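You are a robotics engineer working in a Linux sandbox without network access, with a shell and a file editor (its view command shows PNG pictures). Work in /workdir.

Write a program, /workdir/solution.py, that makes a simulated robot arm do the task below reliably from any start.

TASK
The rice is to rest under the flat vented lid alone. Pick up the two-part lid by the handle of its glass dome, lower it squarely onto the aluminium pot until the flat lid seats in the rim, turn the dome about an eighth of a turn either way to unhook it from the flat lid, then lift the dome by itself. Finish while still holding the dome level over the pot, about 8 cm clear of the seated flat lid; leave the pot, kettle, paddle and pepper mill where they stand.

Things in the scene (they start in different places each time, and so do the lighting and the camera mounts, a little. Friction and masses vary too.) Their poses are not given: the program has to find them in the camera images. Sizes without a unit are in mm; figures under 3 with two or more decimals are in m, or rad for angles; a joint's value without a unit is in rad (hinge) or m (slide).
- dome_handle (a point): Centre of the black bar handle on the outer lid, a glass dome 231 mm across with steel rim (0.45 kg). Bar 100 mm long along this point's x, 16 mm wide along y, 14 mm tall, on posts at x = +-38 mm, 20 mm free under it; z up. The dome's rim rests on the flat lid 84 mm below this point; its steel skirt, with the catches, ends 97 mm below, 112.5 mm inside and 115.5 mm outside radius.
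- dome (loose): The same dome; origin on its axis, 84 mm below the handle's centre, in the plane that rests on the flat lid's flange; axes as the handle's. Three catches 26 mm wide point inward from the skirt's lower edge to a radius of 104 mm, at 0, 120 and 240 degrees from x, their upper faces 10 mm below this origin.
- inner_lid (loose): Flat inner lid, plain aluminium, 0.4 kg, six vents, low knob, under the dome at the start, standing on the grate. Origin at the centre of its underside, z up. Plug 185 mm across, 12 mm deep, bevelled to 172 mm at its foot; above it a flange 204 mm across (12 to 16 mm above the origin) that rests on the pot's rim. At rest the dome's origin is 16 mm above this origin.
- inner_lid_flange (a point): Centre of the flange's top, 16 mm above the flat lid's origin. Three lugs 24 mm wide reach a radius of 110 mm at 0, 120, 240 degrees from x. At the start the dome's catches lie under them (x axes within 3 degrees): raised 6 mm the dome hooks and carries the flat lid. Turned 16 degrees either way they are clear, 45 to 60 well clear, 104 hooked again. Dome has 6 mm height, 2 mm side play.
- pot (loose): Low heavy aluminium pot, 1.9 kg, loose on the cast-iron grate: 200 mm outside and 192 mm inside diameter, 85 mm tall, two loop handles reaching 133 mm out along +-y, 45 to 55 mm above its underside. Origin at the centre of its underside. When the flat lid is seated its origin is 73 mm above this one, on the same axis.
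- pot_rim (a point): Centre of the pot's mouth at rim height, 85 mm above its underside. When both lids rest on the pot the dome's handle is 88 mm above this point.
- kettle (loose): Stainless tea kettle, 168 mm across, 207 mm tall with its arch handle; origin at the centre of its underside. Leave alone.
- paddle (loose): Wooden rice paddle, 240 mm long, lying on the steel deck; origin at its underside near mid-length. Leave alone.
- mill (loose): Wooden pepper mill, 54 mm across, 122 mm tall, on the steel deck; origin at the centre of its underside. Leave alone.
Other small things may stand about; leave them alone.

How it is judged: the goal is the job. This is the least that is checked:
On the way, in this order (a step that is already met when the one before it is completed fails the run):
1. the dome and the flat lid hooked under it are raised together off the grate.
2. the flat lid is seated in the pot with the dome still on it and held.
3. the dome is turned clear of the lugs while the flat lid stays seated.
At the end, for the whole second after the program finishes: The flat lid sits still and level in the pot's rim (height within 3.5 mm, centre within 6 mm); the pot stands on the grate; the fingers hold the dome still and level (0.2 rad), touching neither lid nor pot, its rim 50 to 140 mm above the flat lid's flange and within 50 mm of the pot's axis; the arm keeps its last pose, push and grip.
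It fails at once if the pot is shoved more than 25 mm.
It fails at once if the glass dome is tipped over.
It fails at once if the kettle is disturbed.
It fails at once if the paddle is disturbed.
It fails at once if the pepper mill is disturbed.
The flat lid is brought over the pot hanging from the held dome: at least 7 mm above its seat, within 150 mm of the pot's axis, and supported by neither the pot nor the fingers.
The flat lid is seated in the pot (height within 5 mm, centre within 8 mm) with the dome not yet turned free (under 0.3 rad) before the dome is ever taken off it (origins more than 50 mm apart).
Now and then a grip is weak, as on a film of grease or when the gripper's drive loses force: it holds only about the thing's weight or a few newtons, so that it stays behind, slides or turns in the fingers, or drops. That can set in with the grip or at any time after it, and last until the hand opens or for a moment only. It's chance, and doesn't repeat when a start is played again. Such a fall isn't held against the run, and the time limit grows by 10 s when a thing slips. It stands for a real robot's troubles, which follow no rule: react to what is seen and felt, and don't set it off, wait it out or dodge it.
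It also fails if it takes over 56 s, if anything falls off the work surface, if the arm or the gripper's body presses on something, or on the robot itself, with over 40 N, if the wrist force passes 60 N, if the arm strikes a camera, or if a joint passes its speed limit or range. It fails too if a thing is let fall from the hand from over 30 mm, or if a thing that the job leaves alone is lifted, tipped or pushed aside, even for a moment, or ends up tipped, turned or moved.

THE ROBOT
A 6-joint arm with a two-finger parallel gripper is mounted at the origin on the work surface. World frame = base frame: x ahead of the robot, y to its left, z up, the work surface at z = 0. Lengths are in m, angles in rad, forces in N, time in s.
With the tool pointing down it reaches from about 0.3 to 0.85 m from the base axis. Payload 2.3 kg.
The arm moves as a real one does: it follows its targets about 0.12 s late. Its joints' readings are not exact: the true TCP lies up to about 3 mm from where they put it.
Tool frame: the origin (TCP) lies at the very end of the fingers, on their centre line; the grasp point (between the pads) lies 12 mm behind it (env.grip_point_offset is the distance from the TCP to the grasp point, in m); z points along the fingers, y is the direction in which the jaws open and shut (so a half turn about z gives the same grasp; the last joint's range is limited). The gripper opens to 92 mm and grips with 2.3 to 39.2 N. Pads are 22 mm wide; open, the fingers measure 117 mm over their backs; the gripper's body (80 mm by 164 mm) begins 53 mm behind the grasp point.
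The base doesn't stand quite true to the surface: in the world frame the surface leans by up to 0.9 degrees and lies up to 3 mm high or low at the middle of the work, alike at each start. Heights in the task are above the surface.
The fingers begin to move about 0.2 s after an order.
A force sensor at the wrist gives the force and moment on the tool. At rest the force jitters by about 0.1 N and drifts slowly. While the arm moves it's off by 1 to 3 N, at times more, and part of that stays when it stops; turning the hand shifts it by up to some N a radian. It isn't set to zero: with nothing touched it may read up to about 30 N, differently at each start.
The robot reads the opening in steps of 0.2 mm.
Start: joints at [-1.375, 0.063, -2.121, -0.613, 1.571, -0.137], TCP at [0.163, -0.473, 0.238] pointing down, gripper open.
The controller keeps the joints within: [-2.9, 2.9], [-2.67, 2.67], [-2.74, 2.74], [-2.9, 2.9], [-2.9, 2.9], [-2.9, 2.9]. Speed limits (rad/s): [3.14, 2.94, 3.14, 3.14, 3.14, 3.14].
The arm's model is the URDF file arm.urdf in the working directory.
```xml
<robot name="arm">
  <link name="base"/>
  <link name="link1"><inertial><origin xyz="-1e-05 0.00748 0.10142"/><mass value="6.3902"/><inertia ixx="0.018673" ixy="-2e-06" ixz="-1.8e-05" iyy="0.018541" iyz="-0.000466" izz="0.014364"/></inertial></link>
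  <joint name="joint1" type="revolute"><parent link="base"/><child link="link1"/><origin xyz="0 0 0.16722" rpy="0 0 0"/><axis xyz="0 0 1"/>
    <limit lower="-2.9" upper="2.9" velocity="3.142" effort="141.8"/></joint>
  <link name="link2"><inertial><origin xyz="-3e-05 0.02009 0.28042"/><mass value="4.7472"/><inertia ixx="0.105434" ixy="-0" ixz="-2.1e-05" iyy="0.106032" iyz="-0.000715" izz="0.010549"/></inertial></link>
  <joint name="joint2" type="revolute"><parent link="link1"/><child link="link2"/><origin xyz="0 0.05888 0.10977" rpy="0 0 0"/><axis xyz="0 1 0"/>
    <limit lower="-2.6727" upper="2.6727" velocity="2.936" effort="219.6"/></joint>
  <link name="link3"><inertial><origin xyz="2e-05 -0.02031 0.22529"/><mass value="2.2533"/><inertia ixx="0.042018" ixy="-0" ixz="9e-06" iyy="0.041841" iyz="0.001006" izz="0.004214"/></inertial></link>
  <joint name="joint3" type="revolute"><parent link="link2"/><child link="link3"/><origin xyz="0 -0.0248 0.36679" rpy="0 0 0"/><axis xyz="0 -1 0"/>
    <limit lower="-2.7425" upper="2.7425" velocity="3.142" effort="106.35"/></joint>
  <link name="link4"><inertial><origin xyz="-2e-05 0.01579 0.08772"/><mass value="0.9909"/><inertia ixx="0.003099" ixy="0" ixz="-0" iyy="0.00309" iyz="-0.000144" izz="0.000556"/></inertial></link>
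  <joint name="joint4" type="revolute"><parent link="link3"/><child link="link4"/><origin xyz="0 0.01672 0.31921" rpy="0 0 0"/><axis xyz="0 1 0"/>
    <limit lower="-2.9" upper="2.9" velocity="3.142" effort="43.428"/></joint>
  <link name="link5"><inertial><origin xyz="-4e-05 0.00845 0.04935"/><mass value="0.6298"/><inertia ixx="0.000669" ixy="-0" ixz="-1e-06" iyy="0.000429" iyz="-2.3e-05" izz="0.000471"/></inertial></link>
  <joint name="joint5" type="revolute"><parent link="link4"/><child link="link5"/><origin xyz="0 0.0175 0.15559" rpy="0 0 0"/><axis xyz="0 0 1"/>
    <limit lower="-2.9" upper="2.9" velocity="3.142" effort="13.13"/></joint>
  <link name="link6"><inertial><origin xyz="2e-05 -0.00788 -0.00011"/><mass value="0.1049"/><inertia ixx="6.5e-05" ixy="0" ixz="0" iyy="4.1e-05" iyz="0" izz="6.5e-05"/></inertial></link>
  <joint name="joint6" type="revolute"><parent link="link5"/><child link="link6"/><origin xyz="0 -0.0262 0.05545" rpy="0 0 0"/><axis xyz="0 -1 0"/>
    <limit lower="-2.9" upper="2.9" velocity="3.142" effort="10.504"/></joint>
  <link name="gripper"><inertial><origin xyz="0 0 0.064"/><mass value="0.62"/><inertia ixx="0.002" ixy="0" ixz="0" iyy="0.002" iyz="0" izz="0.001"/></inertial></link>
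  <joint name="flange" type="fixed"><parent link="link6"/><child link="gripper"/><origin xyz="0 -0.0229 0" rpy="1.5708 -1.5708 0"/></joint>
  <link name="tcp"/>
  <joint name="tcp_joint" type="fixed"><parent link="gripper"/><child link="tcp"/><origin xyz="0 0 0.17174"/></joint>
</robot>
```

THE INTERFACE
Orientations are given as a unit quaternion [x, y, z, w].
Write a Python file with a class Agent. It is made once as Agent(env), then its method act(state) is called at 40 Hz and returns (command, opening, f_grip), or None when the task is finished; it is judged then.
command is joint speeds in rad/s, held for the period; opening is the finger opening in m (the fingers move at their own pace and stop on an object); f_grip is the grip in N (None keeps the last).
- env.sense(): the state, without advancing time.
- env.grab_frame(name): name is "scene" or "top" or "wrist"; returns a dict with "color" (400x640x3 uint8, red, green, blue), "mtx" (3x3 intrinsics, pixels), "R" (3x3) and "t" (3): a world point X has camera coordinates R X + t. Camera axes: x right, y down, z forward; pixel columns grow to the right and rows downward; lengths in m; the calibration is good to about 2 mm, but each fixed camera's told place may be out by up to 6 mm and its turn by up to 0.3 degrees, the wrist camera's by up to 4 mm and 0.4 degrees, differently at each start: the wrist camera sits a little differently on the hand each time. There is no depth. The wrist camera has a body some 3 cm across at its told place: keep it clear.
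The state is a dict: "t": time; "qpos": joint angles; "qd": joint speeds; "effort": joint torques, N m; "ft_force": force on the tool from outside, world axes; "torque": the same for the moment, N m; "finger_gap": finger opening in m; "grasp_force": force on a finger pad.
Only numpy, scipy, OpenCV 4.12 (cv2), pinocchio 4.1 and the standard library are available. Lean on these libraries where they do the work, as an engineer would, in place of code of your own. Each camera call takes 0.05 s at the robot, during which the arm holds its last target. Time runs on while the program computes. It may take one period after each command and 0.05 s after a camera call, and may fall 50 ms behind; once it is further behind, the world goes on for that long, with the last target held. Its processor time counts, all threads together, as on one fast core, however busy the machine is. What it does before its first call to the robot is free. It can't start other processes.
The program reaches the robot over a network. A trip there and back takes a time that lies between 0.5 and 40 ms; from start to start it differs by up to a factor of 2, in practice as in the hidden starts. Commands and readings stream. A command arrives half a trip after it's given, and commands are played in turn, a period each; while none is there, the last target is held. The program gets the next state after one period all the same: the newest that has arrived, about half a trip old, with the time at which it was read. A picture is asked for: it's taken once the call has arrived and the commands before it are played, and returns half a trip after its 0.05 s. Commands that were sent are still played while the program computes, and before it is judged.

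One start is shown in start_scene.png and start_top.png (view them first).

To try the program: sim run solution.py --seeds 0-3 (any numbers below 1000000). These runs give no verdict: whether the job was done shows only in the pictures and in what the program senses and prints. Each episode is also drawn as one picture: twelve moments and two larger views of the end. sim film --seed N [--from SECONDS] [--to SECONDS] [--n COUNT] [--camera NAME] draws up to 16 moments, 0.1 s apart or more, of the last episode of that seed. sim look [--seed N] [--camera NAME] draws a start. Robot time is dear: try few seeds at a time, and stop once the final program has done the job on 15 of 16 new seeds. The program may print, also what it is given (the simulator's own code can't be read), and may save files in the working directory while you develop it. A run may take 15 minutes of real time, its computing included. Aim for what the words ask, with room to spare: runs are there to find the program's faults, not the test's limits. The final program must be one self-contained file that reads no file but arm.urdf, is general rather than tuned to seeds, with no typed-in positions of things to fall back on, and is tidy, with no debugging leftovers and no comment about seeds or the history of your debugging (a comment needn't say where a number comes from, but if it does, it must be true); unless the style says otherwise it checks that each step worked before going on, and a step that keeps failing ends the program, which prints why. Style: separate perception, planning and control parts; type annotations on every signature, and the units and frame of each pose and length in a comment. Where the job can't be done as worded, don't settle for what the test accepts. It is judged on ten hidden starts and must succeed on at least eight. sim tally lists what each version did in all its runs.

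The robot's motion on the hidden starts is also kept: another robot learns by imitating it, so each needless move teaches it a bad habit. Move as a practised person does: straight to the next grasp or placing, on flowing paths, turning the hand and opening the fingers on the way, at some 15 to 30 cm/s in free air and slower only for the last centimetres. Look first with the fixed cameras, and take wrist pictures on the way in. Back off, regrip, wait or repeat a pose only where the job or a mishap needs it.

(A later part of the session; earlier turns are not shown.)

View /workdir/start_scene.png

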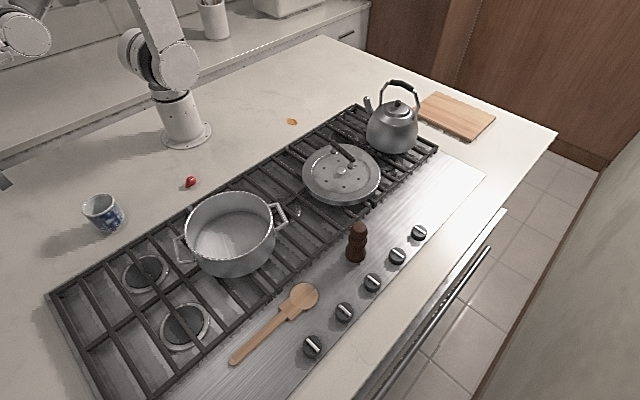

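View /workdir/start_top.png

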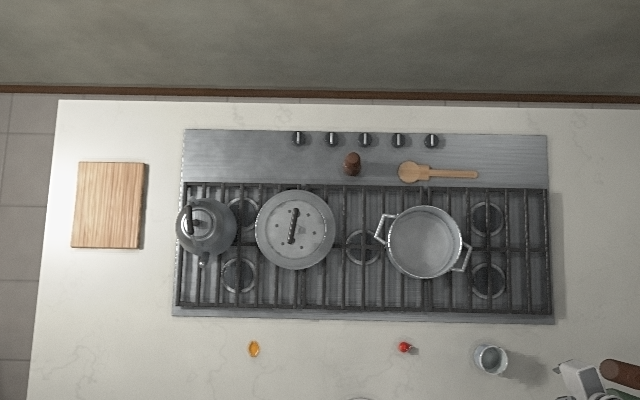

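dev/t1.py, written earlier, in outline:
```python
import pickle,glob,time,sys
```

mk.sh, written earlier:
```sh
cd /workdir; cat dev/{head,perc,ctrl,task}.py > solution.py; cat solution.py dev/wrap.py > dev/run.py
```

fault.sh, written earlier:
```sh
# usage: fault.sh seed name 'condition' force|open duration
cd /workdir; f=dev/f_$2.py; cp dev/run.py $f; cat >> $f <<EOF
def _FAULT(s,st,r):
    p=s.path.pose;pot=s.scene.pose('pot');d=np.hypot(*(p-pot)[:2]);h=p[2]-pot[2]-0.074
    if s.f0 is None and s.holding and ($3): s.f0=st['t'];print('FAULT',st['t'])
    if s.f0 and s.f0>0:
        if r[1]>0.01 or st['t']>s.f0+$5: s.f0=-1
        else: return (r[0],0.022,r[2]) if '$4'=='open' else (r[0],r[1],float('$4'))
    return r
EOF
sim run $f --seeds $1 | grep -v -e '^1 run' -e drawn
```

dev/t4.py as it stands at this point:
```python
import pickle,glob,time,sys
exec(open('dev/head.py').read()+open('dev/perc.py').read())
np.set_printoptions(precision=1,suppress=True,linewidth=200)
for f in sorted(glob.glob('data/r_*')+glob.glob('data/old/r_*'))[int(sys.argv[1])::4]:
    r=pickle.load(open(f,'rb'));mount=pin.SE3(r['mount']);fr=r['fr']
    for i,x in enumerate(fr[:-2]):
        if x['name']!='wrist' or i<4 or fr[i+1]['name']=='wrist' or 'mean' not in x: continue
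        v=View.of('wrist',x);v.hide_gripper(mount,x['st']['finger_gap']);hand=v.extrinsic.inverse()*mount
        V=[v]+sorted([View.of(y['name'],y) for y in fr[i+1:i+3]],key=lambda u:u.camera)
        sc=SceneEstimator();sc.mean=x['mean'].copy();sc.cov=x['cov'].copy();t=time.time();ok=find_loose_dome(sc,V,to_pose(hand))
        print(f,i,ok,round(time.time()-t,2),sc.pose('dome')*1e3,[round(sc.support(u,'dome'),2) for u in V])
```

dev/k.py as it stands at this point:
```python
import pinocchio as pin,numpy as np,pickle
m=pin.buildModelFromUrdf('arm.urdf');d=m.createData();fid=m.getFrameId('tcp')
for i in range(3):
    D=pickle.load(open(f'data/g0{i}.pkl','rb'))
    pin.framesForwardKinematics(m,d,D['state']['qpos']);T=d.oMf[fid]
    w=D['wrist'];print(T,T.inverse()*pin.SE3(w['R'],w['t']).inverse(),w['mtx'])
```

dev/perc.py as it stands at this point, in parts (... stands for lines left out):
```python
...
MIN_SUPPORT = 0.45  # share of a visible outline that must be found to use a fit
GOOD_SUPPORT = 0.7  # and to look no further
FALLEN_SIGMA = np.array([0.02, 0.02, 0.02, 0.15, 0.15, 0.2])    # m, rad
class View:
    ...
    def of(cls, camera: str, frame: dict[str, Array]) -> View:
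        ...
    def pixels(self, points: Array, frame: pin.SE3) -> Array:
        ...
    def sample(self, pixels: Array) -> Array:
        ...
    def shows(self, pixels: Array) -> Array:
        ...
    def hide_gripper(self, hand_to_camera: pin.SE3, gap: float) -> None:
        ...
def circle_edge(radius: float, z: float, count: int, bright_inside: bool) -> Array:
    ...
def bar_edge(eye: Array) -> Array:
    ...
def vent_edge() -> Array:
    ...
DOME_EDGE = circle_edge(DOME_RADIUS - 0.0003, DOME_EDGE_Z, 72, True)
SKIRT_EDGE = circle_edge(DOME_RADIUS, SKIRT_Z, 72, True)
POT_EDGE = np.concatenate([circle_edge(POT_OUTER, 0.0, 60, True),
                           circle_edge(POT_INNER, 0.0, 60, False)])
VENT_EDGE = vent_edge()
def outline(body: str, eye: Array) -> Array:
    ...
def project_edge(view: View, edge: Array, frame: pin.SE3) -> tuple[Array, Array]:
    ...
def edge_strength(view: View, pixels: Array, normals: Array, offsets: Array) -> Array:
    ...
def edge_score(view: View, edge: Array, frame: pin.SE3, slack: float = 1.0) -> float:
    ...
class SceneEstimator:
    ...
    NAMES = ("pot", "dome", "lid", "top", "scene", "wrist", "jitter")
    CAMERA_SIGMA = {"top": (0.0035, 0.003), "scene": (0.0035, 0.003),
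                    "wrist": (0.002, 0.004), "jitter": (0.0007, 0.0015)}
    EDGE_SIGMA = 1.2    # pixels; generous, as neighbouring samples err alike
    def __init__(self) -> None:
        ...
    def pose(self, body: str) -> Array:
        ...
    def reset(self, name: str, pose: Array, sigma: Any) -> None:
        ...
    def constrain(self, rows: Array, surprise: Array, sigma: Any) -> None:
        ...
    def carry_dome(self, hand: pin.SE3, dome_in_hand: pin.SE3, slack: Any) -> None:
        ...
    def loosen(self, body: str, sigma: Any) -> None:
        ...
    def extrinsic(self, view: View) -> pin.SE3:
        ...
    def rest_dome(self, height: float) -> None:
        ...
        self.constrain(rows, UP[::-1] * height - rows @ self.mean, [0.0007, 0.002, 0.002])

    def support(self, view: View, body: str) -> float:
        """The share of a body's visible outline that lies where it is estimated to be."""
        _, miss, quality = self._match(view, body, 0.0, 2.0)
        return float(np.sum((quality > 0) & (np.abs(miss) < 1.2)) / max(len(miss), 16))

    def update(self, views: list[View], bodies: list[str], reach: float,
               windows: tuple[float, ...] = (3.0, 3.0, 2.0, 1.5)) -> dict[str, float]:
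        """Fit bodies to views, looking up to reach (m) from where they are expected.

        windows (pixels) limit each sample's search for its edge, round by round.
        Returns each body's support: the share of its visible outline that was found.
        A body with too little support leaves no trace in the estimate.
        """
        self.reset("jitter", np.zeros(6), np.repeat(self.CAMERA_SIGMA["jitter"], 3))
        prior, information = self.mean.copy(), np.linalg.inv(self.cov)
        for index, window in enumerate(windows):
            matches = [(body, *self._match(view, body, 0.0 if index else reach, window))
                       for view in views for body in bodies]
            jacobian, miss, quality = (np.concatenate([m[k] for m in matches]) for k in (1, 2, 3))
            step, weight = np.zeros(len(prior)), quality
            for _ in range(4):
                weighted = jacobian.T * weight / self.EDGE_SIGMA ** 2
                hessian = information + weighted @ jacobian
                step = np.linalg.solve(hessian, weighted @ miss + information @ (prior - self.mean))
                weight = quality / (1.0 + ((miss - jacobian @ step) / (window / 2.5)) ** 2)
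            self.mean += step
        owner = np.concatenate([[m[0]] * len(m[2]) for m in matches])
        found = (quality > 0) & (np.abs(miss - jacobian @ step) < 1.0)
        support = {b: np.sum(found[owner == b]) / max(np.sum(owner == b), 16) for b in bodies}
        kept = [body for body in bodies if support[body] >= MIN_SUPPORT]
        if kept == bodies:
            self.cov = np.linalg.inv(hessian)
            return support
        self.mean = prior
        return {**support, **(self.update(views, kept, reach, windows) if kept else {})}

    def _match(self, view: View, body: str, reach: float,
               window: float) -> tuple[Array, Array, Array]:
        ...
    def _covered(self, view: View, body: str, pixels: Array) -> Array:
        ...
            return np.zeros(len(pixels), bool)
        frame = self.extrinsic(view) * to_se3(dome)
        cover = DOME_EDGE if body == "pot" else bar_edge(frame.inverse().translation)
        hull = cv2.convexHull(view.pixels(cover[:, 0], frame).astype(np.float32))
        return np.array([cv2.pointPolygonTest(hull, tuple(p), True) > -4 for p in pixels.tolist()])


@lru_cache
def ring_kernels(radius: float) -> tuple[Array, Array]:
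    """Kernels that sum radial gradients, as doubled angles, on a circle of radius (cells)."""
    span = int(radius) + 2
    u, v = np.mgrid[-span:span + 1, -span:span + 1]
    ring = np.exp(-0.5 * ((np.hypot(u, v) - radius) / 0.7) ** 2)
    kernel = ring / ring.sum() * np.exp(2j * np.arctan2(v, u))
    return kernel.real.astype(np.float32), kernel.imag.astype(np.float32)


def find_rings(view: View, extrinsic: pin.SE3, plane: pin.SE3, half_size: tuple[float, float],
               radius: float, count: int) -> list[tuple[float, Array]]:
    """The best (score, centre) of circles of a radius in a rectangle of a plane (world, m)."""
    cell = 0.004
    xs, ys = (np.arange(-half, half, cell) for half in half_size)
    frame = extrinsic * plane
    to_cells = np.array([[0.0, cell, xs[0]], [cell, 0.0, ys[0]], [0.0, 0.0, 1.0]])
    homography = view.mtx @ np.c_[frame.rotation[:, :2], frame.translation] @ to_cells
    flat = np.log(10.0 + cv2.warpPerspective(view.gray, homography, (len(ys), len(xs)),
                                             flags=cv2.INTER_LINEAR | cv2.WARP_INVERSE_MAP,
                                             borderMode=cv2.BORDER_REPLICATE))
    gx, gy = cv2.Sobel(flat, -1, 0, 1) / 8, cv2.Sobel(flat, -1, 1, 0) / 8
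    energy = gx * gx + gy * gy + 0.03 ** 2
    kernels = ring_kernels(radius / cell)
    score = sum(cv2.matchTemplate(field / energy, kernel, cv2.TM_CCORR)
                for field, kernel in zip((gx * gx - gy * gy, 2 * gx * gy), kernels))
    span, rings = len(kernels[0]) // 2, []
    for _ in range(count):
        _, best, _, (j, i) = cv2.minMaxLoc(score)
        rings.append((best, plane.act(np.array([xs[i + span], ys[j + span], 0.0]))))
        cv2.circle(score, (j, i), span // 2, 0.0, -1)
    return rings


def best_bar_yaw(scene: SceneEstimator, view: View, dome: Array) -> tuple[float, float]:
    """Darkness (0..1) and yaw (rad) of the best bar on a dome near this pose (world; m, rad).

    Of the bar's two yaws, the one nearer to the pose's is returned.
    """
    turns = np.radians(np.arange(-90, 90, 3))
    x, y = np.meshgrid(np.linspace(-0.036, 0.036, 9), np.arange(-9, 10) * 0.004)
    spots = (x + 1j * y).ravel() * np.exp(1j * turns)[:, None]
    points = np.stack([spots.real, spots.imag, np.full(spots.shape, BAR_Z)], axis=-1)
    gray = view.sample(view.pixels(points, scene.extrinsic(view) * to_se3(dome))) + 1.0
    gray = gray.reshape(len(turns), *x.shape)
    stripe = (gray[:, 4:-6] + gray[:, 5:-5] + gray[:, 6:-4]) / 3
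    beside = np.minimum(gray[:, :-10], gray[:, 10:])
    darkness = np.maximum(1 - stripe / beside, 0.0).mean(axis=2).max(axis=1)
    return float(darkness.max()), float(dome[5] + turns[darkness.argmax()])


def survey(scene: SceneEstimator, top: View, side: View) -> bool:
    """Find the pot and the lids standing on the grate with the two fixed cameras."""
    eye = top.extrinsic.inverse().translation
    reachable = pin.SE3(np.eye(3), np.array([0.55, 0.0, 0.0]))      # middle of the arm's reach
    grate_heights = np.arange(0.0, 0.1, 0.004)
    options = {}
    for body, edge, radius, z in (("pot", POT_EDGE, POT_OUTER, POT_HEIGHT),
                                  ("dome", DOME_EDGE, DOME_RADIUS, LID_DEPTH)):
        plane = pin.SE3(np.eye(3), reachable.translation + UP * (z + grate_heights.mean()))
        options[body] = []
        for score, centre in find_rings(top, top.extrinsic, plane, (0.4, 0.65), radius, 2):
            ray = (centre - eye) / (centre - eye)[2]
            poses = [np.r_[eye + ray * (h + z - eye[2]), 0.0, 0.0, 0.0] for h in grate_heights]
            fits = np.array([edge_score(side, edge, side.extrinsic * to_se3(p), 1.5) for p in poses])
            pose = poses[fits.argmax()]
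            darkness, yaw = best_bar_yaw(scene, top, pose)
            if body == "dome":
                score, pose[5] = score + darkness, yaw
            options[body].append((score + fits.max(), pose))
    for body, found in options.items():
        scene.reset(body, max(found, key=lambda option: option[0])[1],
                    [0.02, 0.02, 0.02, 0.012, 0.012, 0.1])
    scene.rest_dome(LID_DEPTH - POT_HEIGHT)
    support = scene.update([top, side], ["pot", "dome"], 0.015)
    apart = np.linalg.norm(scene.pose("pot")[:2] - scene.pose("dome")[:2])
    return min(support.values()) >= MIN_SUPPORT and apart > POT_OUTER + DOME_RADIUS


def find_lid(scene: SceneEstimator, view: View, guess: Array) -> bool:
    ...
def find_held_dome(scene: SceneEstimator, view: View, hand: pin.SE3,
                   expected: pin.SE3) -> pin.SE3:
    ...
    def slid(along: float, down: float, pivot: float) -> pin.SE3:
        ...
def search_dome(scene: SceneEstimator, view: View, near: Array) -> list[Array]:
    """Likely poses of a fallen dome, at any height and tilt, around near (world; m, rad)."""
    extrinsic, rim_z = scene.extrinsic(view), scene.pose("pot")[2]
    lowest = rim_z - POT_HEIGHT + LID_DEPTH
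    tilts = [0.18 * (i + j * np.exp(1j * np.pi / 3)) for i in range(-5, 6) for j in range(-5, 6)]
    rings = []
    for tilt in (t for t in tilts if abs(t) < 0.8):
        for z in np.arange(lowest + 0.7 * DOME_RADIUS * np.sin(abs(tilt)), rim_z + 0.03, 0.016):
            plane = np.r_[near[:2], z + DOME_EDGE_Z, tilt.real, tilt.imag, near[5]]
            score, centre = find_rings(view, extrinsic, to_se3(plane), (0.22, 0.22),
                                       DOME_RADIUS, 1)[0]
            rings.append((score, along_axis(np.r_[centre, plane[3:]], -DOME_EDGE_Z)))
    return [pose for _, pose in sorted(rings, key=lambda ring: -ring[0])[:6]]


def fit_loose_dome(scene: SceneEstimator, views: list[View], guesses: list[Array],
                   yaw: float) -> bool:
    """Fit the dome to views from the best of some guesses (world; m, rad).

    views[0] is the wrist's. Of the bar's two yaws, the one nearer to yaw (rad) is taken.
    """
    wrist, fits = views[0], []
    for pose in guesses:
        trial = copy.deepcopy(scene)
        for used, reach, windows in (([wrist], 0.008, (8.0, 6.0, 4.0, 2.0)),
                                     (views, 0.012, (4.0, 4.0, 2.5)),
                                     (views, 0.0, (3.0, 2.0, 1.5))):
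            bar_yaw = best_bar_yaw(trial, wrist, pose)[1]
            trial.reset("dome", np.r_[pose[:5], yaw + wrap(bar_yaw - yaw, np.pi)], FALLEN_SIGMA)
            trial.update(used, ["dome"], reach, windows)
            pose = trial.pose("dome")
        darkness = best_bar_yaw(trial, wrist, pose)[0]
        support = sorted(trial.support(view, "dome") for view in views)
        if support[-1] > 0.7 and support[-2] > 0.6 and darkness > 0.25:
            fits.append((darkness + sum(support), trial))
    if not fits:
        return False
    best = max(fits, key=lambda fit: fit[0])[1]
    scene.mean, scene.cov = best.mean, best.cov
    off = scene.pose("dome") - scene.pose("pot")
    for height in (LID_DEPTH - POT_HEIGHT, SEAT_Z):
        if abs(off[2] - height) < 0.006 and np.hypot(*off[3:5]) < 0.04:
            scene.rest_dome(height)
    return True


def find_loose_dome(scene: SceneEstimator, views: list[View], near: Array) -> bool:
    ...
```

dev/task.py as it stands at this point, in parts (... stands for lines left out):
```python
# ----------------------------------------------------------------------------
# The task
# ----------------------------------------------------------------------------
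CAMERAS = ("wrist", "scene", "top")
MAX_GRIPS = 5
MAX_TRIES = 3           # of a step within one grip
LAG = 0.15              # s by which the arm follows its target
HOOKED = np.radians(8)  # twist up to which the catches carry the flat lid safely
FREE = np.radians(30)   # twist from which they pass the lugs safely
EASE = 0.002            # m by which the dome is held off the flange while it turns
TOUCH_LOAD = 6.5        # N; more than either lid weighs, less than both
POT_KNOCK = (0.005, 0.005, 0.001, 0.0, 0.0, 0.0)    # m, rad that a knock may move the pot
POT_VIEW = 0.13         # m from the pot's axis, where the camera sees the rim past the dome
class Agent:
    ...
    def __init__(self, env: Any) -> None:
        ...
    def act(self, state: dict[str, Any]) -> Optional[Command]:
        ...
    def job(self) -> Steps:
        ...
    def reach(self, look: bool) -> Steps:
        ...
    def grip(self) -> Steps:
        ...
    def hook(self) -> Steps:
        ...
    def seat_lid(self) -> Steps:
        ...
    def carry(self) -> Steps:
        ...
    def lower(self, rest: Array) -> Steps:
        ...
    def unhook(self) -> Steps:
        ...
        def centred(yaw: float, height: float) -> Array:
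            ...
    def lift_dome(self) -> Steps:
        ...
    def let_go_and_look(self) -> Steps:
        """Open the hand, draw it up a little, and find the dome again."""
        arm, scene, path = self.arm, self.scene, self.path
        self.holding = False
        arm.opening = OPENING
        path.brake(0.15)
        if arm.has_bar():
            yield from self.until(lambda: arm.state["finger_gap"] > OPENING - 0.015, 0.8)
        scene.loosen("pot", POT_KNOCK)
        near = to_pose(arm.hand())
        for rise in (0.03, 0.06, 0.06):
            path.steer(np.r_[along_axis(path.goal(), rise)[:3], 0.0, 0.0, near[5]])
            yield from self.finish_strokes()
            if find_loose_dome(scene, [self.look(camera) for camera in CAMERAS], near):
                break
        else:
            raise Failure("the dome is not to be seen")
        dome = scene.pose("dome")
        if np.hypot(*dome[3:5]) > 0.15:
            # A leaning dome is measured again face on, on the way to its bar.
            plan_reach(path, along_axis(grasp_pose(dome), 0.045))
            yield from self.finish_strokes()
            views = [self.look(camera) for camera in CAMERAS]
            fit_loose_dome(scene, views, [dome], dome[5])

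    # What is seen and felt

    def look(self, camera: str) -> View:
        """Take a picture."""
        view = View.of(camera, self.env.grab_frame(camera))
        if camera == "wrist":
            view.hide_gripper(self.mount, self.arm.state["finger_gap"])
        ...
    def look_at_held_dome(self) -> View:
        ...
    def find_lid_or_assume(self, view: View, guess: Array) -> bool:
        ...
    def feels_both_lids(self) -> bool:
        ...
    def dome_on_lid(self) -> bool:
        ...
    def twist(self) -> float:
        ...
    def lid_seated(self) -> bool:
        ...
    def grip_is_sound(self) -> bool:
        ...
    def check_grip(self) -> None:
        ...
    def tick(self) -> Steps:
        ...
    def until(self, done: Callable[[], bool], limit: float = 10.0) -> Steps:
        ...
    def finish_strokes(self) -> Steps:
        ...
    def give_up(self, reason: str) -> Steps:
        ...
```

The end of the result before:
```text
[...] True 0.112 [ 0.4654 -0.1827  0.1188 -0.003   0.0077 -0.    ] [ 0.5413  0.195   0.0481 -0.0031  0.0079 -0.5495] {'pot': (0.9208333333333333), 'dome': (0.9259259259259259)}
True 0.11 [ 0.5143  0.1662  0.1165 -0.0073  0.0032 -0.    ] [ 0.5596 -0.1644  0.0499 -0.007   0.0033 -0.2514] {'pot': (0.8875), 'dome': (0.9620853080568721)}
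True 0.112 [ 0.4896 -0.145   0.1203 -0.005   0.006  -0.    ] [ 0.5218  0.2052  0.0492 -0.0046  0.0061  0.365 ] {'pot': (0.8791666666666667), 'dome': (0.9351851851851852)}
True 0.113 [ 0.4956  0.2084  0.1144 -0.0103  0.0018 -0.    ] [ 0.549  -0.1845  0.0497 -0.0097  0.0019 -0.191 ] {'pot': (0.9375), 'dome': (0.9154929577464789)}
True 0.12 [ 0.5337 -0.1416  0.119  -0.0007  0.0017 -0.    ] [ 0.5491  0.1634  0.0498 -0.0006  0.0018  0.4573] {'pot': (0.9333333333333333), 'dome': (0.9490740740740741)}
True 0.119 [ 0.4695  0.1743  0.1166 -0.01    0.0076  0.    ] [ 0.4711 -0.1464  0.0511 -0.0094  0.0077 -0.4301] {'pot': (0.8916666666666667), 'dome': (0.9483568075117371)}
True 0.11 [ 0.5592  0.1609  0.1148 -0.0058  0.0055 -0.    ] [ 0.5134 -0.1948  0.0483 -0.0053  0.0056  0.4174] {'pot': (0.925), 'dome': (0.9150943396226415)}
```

```bash
cd /workdir; cat > dev/t5.py <<'E'
import pickle,glob,time,sys
sys.path.insert(0,'dev')
from t1 import *
np.set_printoptions(precision=1,suppress=True,linewidth=200)
r=pickle.load(open('data/r_56028.pkl','rb'));mount=pin.SE3(r['mount']);fr=r['fr'];i=6;x=fr[i]
v=View.of('wrist',x);v.hide_gripper(mount,x['st']['finger_gap']);hand=v.extrinsic.inverse()*mount
V=[v,View.of('scene',fr[i+2]),View.of('top',fr[i+1])];C=[x['color'],fr[i+2]['color'],fr[i+1]['color']]
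sc=SceneEstimator();sc.mean=x['mean'].copy();sc.cov=x['cov'].copy();t=time.time();print(sc.pose('pot'),sc.pose('wrist')*1e3,sc.pose('scene')*1e3)
g=search_dome(sc,V[0],to_pose(hand));print(time.time()-t);g+=[along_axis(p,.008) for p in g]+[np.array([.475,.015,.09,.66,.05,-.45])]
rows=[]
for p in g:
    s=copy.deepcopy(sc);print(p*1e3,end='')
    for used,re,w in(([V[0]],.008,(8.,6.,4.,2.)),(V,.012,(4.,4.,2.5)),(V,0,(3.,2.,1.5))):
        p[5]=best_bar_yaw(s,V[0],p)[1];s.reset('dome',p,FALLEN_SIGMA);s.update(used,['dome'],re,w);p=s.pose('dome')
    su=[round(s.support(u,'dome'),2) for u in V];print('   ',p*1e3,su,best_bar_yaw(s,v,p)[0])
    rows.append((sum(su),np.hstack([draw(s,V[0],C[0],['dome'],3)[60:860,750:1500],draw(s,V[1],C[1],['dome'],6)[700:1500,1350:2100]])))
cv2.imwrite('pics/z.png',np.vstack([max(rows[:-1],key=lambda r:r[0])[1],rows[-1][1]]))
E
OMP_NUM_THREADS=1 python dev/t5.py
```

View /workdir/pics/z.png

```text
[ 0.5  0.2  0.1 -0.   0.  -0. ] [ 1.   0.7  1.1 -0.2 -0.7 -1.1] [-1.3  1.4 -3.8 -0.6 -2.   1.5]
4.695457696914673
[ 472.9   33.4   65.3  720.     0.  -437.9]    [ 474.    30.    85.3  752.3  -14.9 -508.8] [0.47, 0.62, 0.48] 0.36754047870635986
[ 476.2   27.9   66.8  630.   155.9 -437.9]    [ 475.2   22.3   75.4  661.9   62.7 -502.1] [0.78, 0.36, 0.46] 0.3278929591178894
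[ 463.9   32.3   52.1  720.   311.8 -437.9]    [ 463.9   32.3   52.1  720.   311.8 -333.2] [0.25, 0.34, 0.31] 0.0938103199005127
[ 474.6   24.9   53.7  540.     0.  -437.9]    [474.6  24.9  53.7 540.    0.   33.3] [0.31, 0.28, 0.28] 0.10593497008085251
[ 474.3   24.9   80.9  630.   155.9 -437.9]    [ 474.2   23.3   78.   658.9   51.9 -500.7] [0.72, 0.34, 0.5] 0.32079482078552246
[ 485.5   32.3   32.3  720.     0.  -437.9]    [ 485.5   32.3   32.3  720.     0.  -542.6] [0.31, 0.31, 0.29] 0.09707650542259216
[ 472.9   28.1   71.3  720.     0.  -437.9]    [ 473.9   24.7   78.5  663.2   55.  -507. ] [0.32, 0.35, 0.53] 0.34314578771591187
[ 477.3   23.2   73.1  630.   155.9 -437.9]    [ 476.    19.2   75.   649.3   97.6 -628.6] [0.6, 0.36, 0.38] 0.31358516216278076
[ 466.1   27.1   57.8  720.   311.8 -437.9]    [ 466.1   27.1   57.8  720.   311.8 -437.9] [0.21, 0.34, 0.35] 0.13447162508964539
[ 474.6   20.8   60.6  540.     0.  -437.9]    [ 474.6   20.8   60.6  540.     0.  -280.8] [0.24, 0.43, 0.32] 0.2861522436141968
[ 475.5   20.2   87.3  630.   155.9 -437.9]    [ 474.6   22.3   76.1  658.7   57.4 -502.5] [0.75, 0.35, 0.43] 0.32210370898246765
[ 485.5   27.    38.4  720.     0.  -437.9]    [ 485.5   27.    38.4  720.     0.  -804.4] [0.21, 0.3, 0.44] 0.11842285096645355
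[ 475.   15.   90.  660.   50. -450.]    [ 480.5   17.5   93.5  635.   -37.  -443.8] [0.49, 0.44, 0.36] 0.3337043821811676
```

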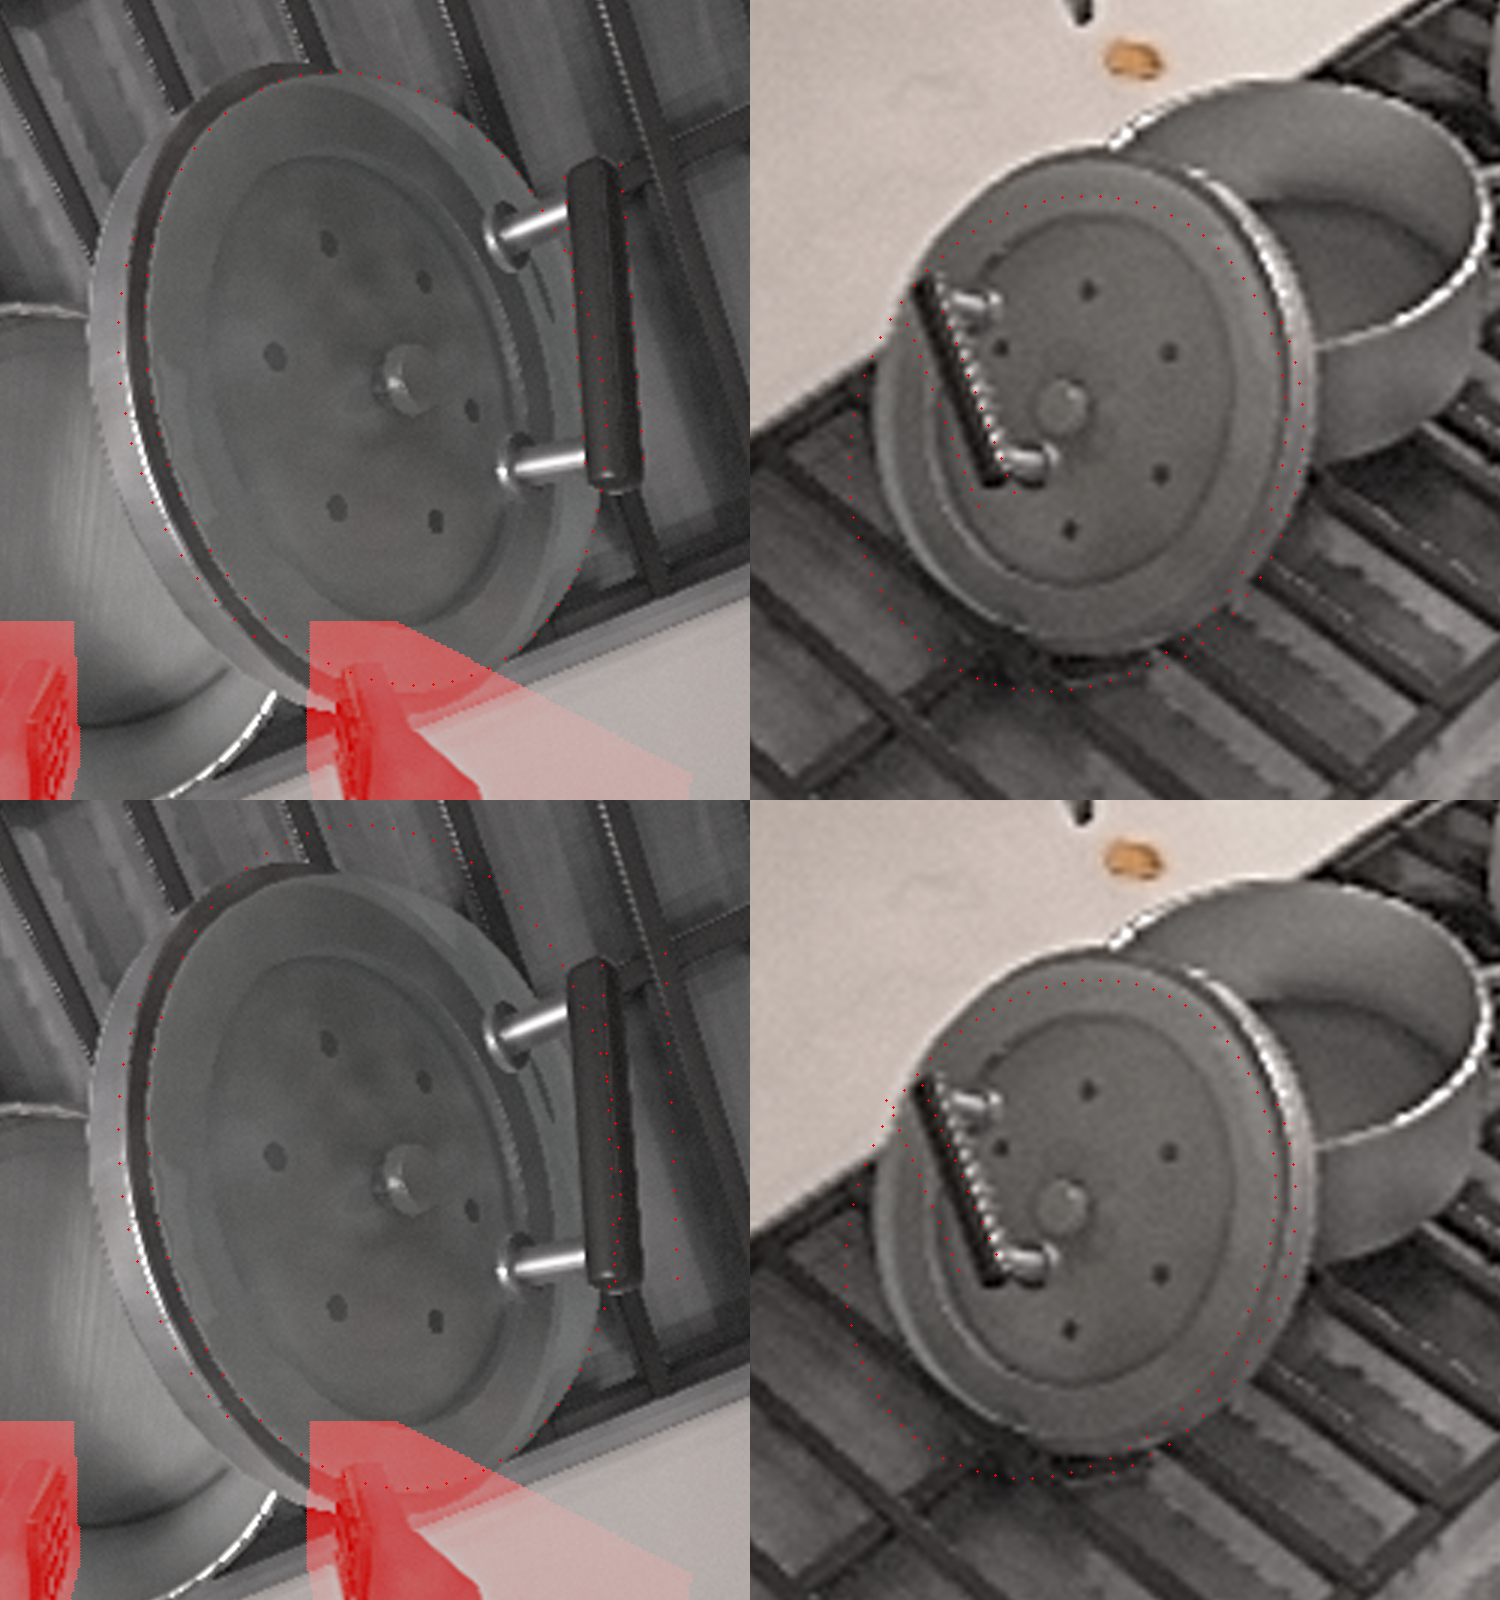

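```bash
cd /workdir; python - <<'E'
def rep(s,a,b):
    assert s.count(a)==1,a
    return s.replace(a,b)
def cut(s,a,b,new):
    i=s.index(a);j=s.index(b,i);return s[:i]+new+s[j:]
s=open('dev/head.py').read()
s=rep(s,"import pinocchio as pin\n","import pinocchio as pin\nfrom scipy import fft\n")
open('dev/head.py','w').write(s)
s=open('dev/perc.py').read()
s=cut(s,"@lru_cache","def best_bar_yaw",'''@lru_cache
def ring_spectrum(radius: float, shape: tuple[int, int]) -> Array:
    """Spectrum of the filter that sums radial gradients on a circle of radius (cells).

    Gradients are taken as complex numbers with doubled angles, so their sign does not count.
    """
    u, v = np.meshgrid(*(fft.fftfreq(size, 1 / size) for size in shape), indexing="ij")
    ring = np.exp(-0.5 * ((np.hypot(u, v) - radius) / 0.7) ** 2)
    return fft.fft2(ring / ring.sum() * np.exp(-2j * np.arctan2(v, u))).astype(np.complex64)


def find_rings(view: View, extrinsic: pin.SE3, plane: pin.SE3, shape: tuple[int, int],
               radius: float, count: int) -> list[tuple[float, Array]]:
    """The best (score, centre) of circles of a radius that lie in a plane (world, m).

    shape is the size, in cells of 4 mm, of the rectangle searched about the plane's origin.
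    """
    cell = 0.004
    from_cells = cell * np.array([[0, 1, -shape[0] / 2], [1, 0, -shape[1] / 2], [0, 0, 1 / cell]])
    frame = extrinsic * plane
    homography = view.mtx @ np.c_[frame.rotation[:, :2], frame.translation] @ from_cells
    flat = np.log(10.0 + cv2.warpPerspective(view.gray, homography, shape[::-1],
                                             flags=cv2.INTER_LINEAR | cv2.WARP_INVERSE_MAP,
                                             borderMode=cv2.BORDER_REPLICATE))
    gradient = (cv2.Sobel(flat, -1, 0, 1) + 1j * cv2.Sobel(flat, -1, 1, 0)) / 8
    field = (gradient ** 2 / (np.abs(gradient) ** 2 + 0.03 ** 2)).astype(np.complex64)
    score = fft.ifft2(fft.fft2(field) * ring_spectrum(radius / cell, shape)).real.copy()
    rings = []
    for _ in range(count):
        _, best, _, (j, i) = cv2.minMaxLoc(score)
        rings.append((best, plane.act(np.r_[from_cells[:2] @ (j, i, 1), 0.0])))
        cv2.circle(score, (j, i), int(radius / cell / 2), 0.0, -1)
    return rings


''')
s=rep(s,"(0.4, 0.65)","(200, 320)")
s=rep(s,"""plane), (0.22, 0.22),
                                       DOME_RADIUS, 1)""","""plane), (120, 120), DOME_RADIUS, 1)""")
s=rep(s,"abs(t) < 0.8","abs(t) < 0.95")
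s=rep(s,"range(-5, 6) for j in range(-5, 6)","range(-6, 7) for j in range(-6, 7)")
s=rep(s,"[:6]]","[:8]]")
s=s[:s.index("def fit_loose_dome")]+'''def fit_loose_dome(scene: SceneEstimator, views: list[View], guess: Array,
                   yaw: float) -> tuple[float, SceneEstimator]:
    """Merit and result of fitting the dome to views from a guess (world; m, rad).

    views[0] is the wrist's. Of the bar's two yaws, the one nearer to yaw (rad) is taken.
    The merit is zero if the wrist view shows no dome there.
    """
    wrist, trial, pose = views[0], copy.deepcopy(scene), guess
    for used, reach, windows in (([wrist], 0.008, (8.0, 6.0, 4.0, 2.0)),
                                 (views, 0.012, (4.0, 4.0, 2.5)), (views, 0.0, (3.0, 2.0, 1.5))):
        bar_yaw = best_bar_yaw(trial, wrist, pose)[1]
        trial.reset("dome", np.r_[pose[:5], yaw + wrap(bar_yaw - yaw, np.pi)], FALLEN_SIGMA)
        trial.update(used, ["dome"], reach, windows)
        pose = trial.pose("dome")
    darkness = best_bar_yaw(trial, wrist, pose)[0]
    support = [trial.support(view, "dome") for view in views]
    return (darkness + sum(support) if support[0] > 0.62 and darkness > 0.25 else 0.0), trial


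def find_loose_dome(scene: SceneEstimator, views: list[View], near: Array) -> bool:
    """Find the dome after a mishap, near a pose (world; m, rad); views[0] is the wrist's.

    It is looked for where it last was and on the pot before it is searched for.
    """
    likely = [scene.pose("dome"), seat_pose(scene.pose("pot"), near[5])]
    fits = [fit_loose_dome(scene, views, guess, near[5]) for guess in likely]
    if not any(merit and fit.confirms_dome(views) for merit, fit in fits):
        fits += [fit_loose_dome(scene, views, guess, near[5])
                 for guess in search_dome(scene, views[0], near)]
    merit, best = max(fits, key=lambda fit: fit[0])
    if not merit:
        return False
    scene.mean, scene.cov = best.mean, best.cov
    off = scene.pose("dome") - scene.pose("pot")
    for height in (LID_DEPTH - POT_HEIGHT, SEAT_Z):
        if abs(off[2] - height) < 0.006 and np.hypot(*off[3:5]) < 0.04:
            scene.rest_dome(height)
    return True


'''
s=rep(s,"    def update(self, views",'''    def confirms_dome(self, views: list[View]) -> bool:
        """Whether the wrist's view, views[0], and another show the dome as estimated."""
        wrist, *fixed = (self.support(view, "dome") for view in views)
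        return wrist > GOOD_SUPPORT and max(fixed) > GOOD_SUPPORT

    def update(self, views''')
open('dev/perc.py','w').write(s)
s=open('dev/task.py').read()
s=cut(s,"        for rise in (0.03","    # What is seen",'''        path.steer(along_axis(path.goal(), 0.03))
        face_on = False
        for _ in range(MAX_LOOKS):
            yield from self.finish_strokes()
            views = [self.look(camera) for camera in CAMERAS]
            if not find_loose_dome(scene, views, near):
                path.steer(path.goal() + Z * 0.05)
                continue
            near = scene.pose("dome")
            if face_on or (np.hypot(*near[3:5]) < 0.15 and scene.confirms_dome(views)):
                return
            # A leaning or doubtful dome is measured again, face on, on the way to its bar.
            plan_reach(path, along_axis(grasp_pose(near), 0.06))
            face_on = True
        raise Failure("the dome is not to be seen")

''')
s=rep(s,"MAX_GRIPS = 5\n","MAX_GRIPS = 5\nMAX_LOOKS = 4           # for a fallen dome\n")
open('dev/task.py','w').write(s)
E
bash dev/mk.sh; for i in 0 1 2 3; do OMP_NUM_THREADS=1 python dev/t4.py $i > data/t$i.txt & done; wait; cat data/t?.txt; OMP_NUM_THREADS=1 python dev/t1.py 2>&1 | head -12 | cut -c1-120; mv data/r_* data/old/
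bash dev/fault.sh 11 a 'd<0.115' 2.3 9 > data/a.txt & bash dev/fault.sh 17 b 'd<0.14' 2.3 9 > data/b.txt &  bash dev/fault.sh 18 c 'd<0.045' 2.3 9 > data/c.txt & wait; cat data/[a-c].txt
```

```text
data/old/r_70600.pkl 5 True 1.33 [ 513.4    2.2   74.4  375.3   17.7 -203.9] [0.79, 0.96, 0.59]
data/old/r_70600.pkl 8 True 1.42 [ 513.8    1.7   74.   369.8   14.5 -201.5] [0.76, 0.95, 0.6]
data/r_32887.pkl 5 True 0.14 [ 514.6 -192.7   49.9   -5.4   10.2 -181. ] [0.97, 0.92, 0.73]
data/r_64116.pkl 8 True 0.14 [ 525.1 -208.6  121.1   -7.1    9.  1271. ] [1.0, 0.91, 0.78]
data/old/r_40854.pkl 5 True 1.48 [515.7 110.4  47.6  -5.1  10.3 755.5] [1.0, 0.87, 0.7]
data/r_36858.pkl 7 True 0.14 [ 467.1 -141.5  122.7   -6.4    2.9 -635.2] [0.96, 0.71, 0.76]
data/old/r_88185.pkl 6 True 1.38 [537.7 -65.3 133.4  -1.3   7.3 454.1] [1.0, 0.86, 0.76]
data/r_49826.pkl 8 True 0.15 [ 525.  -170.8  121.9   -5.8    5.8 1079.2] [0.96, 0.85, 0.76]
data/old/r_29724.pkl 9 True 0.16 [ 556.8  156.8  116.2   -7.8    8.7 1249.3] [0.98, 0.8, 0.69]
data/r_20370.pkl 6 True 0.14 [ 495.8 -194.7  122.2   -4.6    1.  -497.6] [0.99, 0.86, 0.73]
data/r_56028.pkl 6 True 1.43 [ 475.2   22.3   75.4  661.9   62.7 -502.1] [0.78, 0.36, 0.46]
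data/r_56028.pkl 9 True 1.58 [ 474.3   22.3   74.2  671.6   38.6 -447. ] [0.74, 0.31, 0.34]
data/r_56028.pkl 12 True 1.46 [ 475.7   27.3   72.2  724.1   32.  -530.7] [0.73, 0.38, 0.54]
True 0.178 [ 0.4886  0.1654  0.1195 -0.0074  0.0015  0.    ] [ 0.5212 -0.1549  0.0531 -0.007   0.0015 -0.5429] {'pot': n
True 0.138 [ 0.4906 -0.1775  0.1151 -0.0035  0.0056 -0.    ] [ 0.51    0.2091  0.0446 -0.0034  0.0058 -0.1079] {'pot': n
True 0.122 [ 0.4704 -0.1789  0.1193 -0.0054  0.0022  0.    ] [ 0.469   0.1563  0.0483 -0.005   0.0022 -0.421 ] {'pot': n
True 0.124 [ 0.5265  0.1602  0.122  -0.0056  0.0065 -0.    ] [ 0.5425 -0.145   0.0548 -0.0051  0.0067  0.3116] {'pot': n
True 0.13 [ 0.5531  0.1782  0.1169 -0.0081  0.0065  0.    ] [ 0.5178 -0.1812  0.0511 -0.0076  0.0066 -0.4025] {'pot': np
True 0.128 [ 0.4655 -0.1828  0.1188 -0.0031  0.0077 -0.    ] [ 0.5413  0.195   0.0481 -0.0031  0.0078 -0.5553] {'pot': n
True 0.121 [ 0.5143  0.1662  0.1165 -0.0073  0.0032 -0.    ] [ 0.5596 -0.1644  0.0499 -0.0071  0.0033 -0.2513] {'pot': n
True 0.138 [ 0.4897 -0.145   0.1202 -0.0051  0.0056  0.    ] [ 0.5219  0.2052  0.0491 -0.0047  0.0057  0.3545] {'pot': n
True 0.125 [ 0.4956  0.2084  0.1143 -0.0102  0.0017  0.    ] [ 0.549  -0.1846  0.0495 -0.0096  0.0018 -0.1866] {'pot': n
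True 0.122 [ 0.5337 -0.1416  0.119  -0.0007  0.0016  0.    ] [ 0.5491  0.1634  0.0498 -0.0006  0.0018  0.4572] {'pot': n
True 0.126 [ 0.4695  0.1743  0.1166 -0.01    0.0075  0.    ] [ 0.4712 -0.1464  0.0511 -0.0095  0.0077 -0.4282] {'pot': n
True 0.126 [ 0.5592  0.1609  0.1147 -0.0057  0.0055 -0.    ] [ 0.5134 -0.1948  0.0482 -0.0053  0.0057  0.4177] {'pot': n
seed 11: ran (13.66 s, 1.42 s of it while the program computed)
  peaks (forces smoothed over 0.04 s; joint_speed as a share of its limit): {'wrist_N': 8.98, 'joint_speed': 0.31}
  printed:
    3.4 held [ -1.1  -0.4 -71.9  -3.4   5.8   0. ] lid 1 -dome [  0.4  -0.2  -0.4  -2.2   2.4 -19.5] -seat [   1.  -322.1  -71.7   -3.4    6.3]
    5.5 held [ -1.1  -0.3 -72.4  -2.4   5.    0.2] lid 1 -dome [  2.   -0.2  -5.9  -2.7   1.  -19.5] -seat [   2.2 -152.8   43.7   -0.4   -0.7]
    FAULT 5.575
    At 5.7 s the dome has slipped out of the fingers.
    Gave up at 11.8 s: the dome is not to be seen.
    /workdir/data/r_56028.pkl
seed 17: ran (25.4 s, 0.96 s of it while the program computed)
  peaks (forces smoothed over 0.04 s; joint_speed as a share of its limit): {'wrist_N': 9.9, 'joint_speed': 0.31}
  printed:
    3.4 held [ -1.4   0.3 -70.5   2.8   4.9  -0.3] lid 1 -dome [ 0.3 -0.9  1.1 -2.2  1.1 40.8] -seat [ -62.9 -335.6  -68.5   -0.2    4. ]
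    FAULT 5.3667
    5.4 held [ -2.4   0.  -86.7   0.3  22.4   0.1] lid 1 -dome [ 1.9 -1.6 -4.8 -2.2 -2.8 40.7] -seat [ -27.6 -150.8   28.7   -6.1   11. ]
    At 5.5 s the dome has slipped out of the fingers.
    12.5 held [ -0.8   0.1 -71.8   1.4   2.3   0.7] lid 1 -dome [ -9.1   3.9   0.9  -0.9  -3.3 153.5] -seat [ -30.3 -149.1  -35.8  494.6  220. ]
    15.5 held [ -1.    0.5 -62.2   3.3   2.7   0.4] lid 1 -dome [-4.4  0.4 -7.4  7.4  1.4 47.2] -seat [  -9.1 -159.7   50.9    9.3   -0. ]
    17.2 held [ -2.6   0.7 -62.4   4.9  26.6  -0.1] lid 1 -dome [-7.5 -0.8 -2.1 -5.7 -4.  46.8] -seat [-5.4 -0.8 13.2 -9.1 15.5]
    The flat lid stands on the rim; lifting it for a new look at the pot.
    18.9 held [ -2.6   0.1 -62.4   1.2  26.6  -0.1] lid 1 -dome [-8.9 -2.1 -7.2  1.8 -1.  38.5] -seat [ -26.9 -100.1   41.7   -2.3   -3.6]
    20.7 held [ -5.    0.5 -62.4   3.6  51.6  -0. ] lid 1 -dome [-6.6 -2.1 -1.9 -2.7 -3.1 37.5] -seat [-5.3 -0.9 13.6 -5.6 18. ]
    The flat lid stands on the rim; lifting it for a new look at the pot.
    22.3 held [ -3.5   0.4 -62.6   2.7  41.5  -0. ] lid 1 -dome [-10.2  -3.1  -7.   -1.6  -2.7  38.6] -seat [-26.9 -99.7  41.9  -0.8 -14.2]
    24.0 held [ -7.3   0.3 -62.5   2.4  90.    0.1] lid 1 -dome [-5.3 -1.9 -1.6 -5.7 -3.5 37.6] -seat [ -5.2  -1.1  14.1 -17.1  39.7]
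    The flat lid stands on the rim; lifting it for a new look at the pot.
    Gave up at 24.0 s: the flat lid does not seat in the pot.
    /workdir/data/r_13862.pkl
seed 18: ran (18.1 s, 0.33 s of it while the program computed)
  peaks (forces smoothed over 0.04 s; joint_speed as a share of its limit): {'wrist_N': 9.15, 'joint_speed': 0.29}
  printed:
    4.5 held [ -1.6   0.  -69.9   0.6   6.8  -1. ] lid 1 -dome [ -0.   -2.3  -0.1   1.8   2.5 -58.2] -seat [-57.4 357.3 -73.4   1.5   6.7]
    6.7 held [ -1.7   0.4 -70.8   4.3  10.7  -1.4] lid 1 -dome [  1.7  -2.1  -5.6  -2.8  -0.3 -58.9] -seat [-22.7 148.9  41.7   2.3   1.5]
    FAULT 7.1083
    At 7.2 s the dome has slipped out of the fingers.
    10.0 held [ -0.7  -0.  -70.5  -0.8   4.6   0.8] lid 1 -dome [ -0.   -2.    0.9  -3.1  -3.2 -41. ] -seat [-6.7 41.  13.4 41.  12.9]
    11.4 held [ -0.7   0.1 -70.6   0.1   5.    0.4] lid 1 -dome [  1.4  -3.   -5.1  -3.7   0.1 -39.5] -seat [-12.2  95.4  43.9  -3.4  -0.9]
    13.9 held [ -1.3   0.1 -69.4   0.8  13.1   0.2] lid 1 -dome [  1.6  -2.8  -0.4  -1.2   1.1 -39.5] -seat [ 1.2 -1.7  2.1 -2.6  6.5]
    15.0 held [ -1.1   0.1 -70.    0.3  12.6   0. ] lid 1 -dome [  -0.1   -0.6   -3.    -0.5    5.7 -693.5] -seat [ 1.  -1.8  2.2 -2.   5.5]
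    16.8 held [ -0.7  -0.2 -71.6  -3.   11.8   0.6] lid 1 -dome [  -1.     0.6  -83.9    2.5    8.8 -837.3] -seat [ 0.9 -1.3  1.8  0.9  5.1]
    Done at 16.8 s.
    /workdir/data/r_16305.pkl
```

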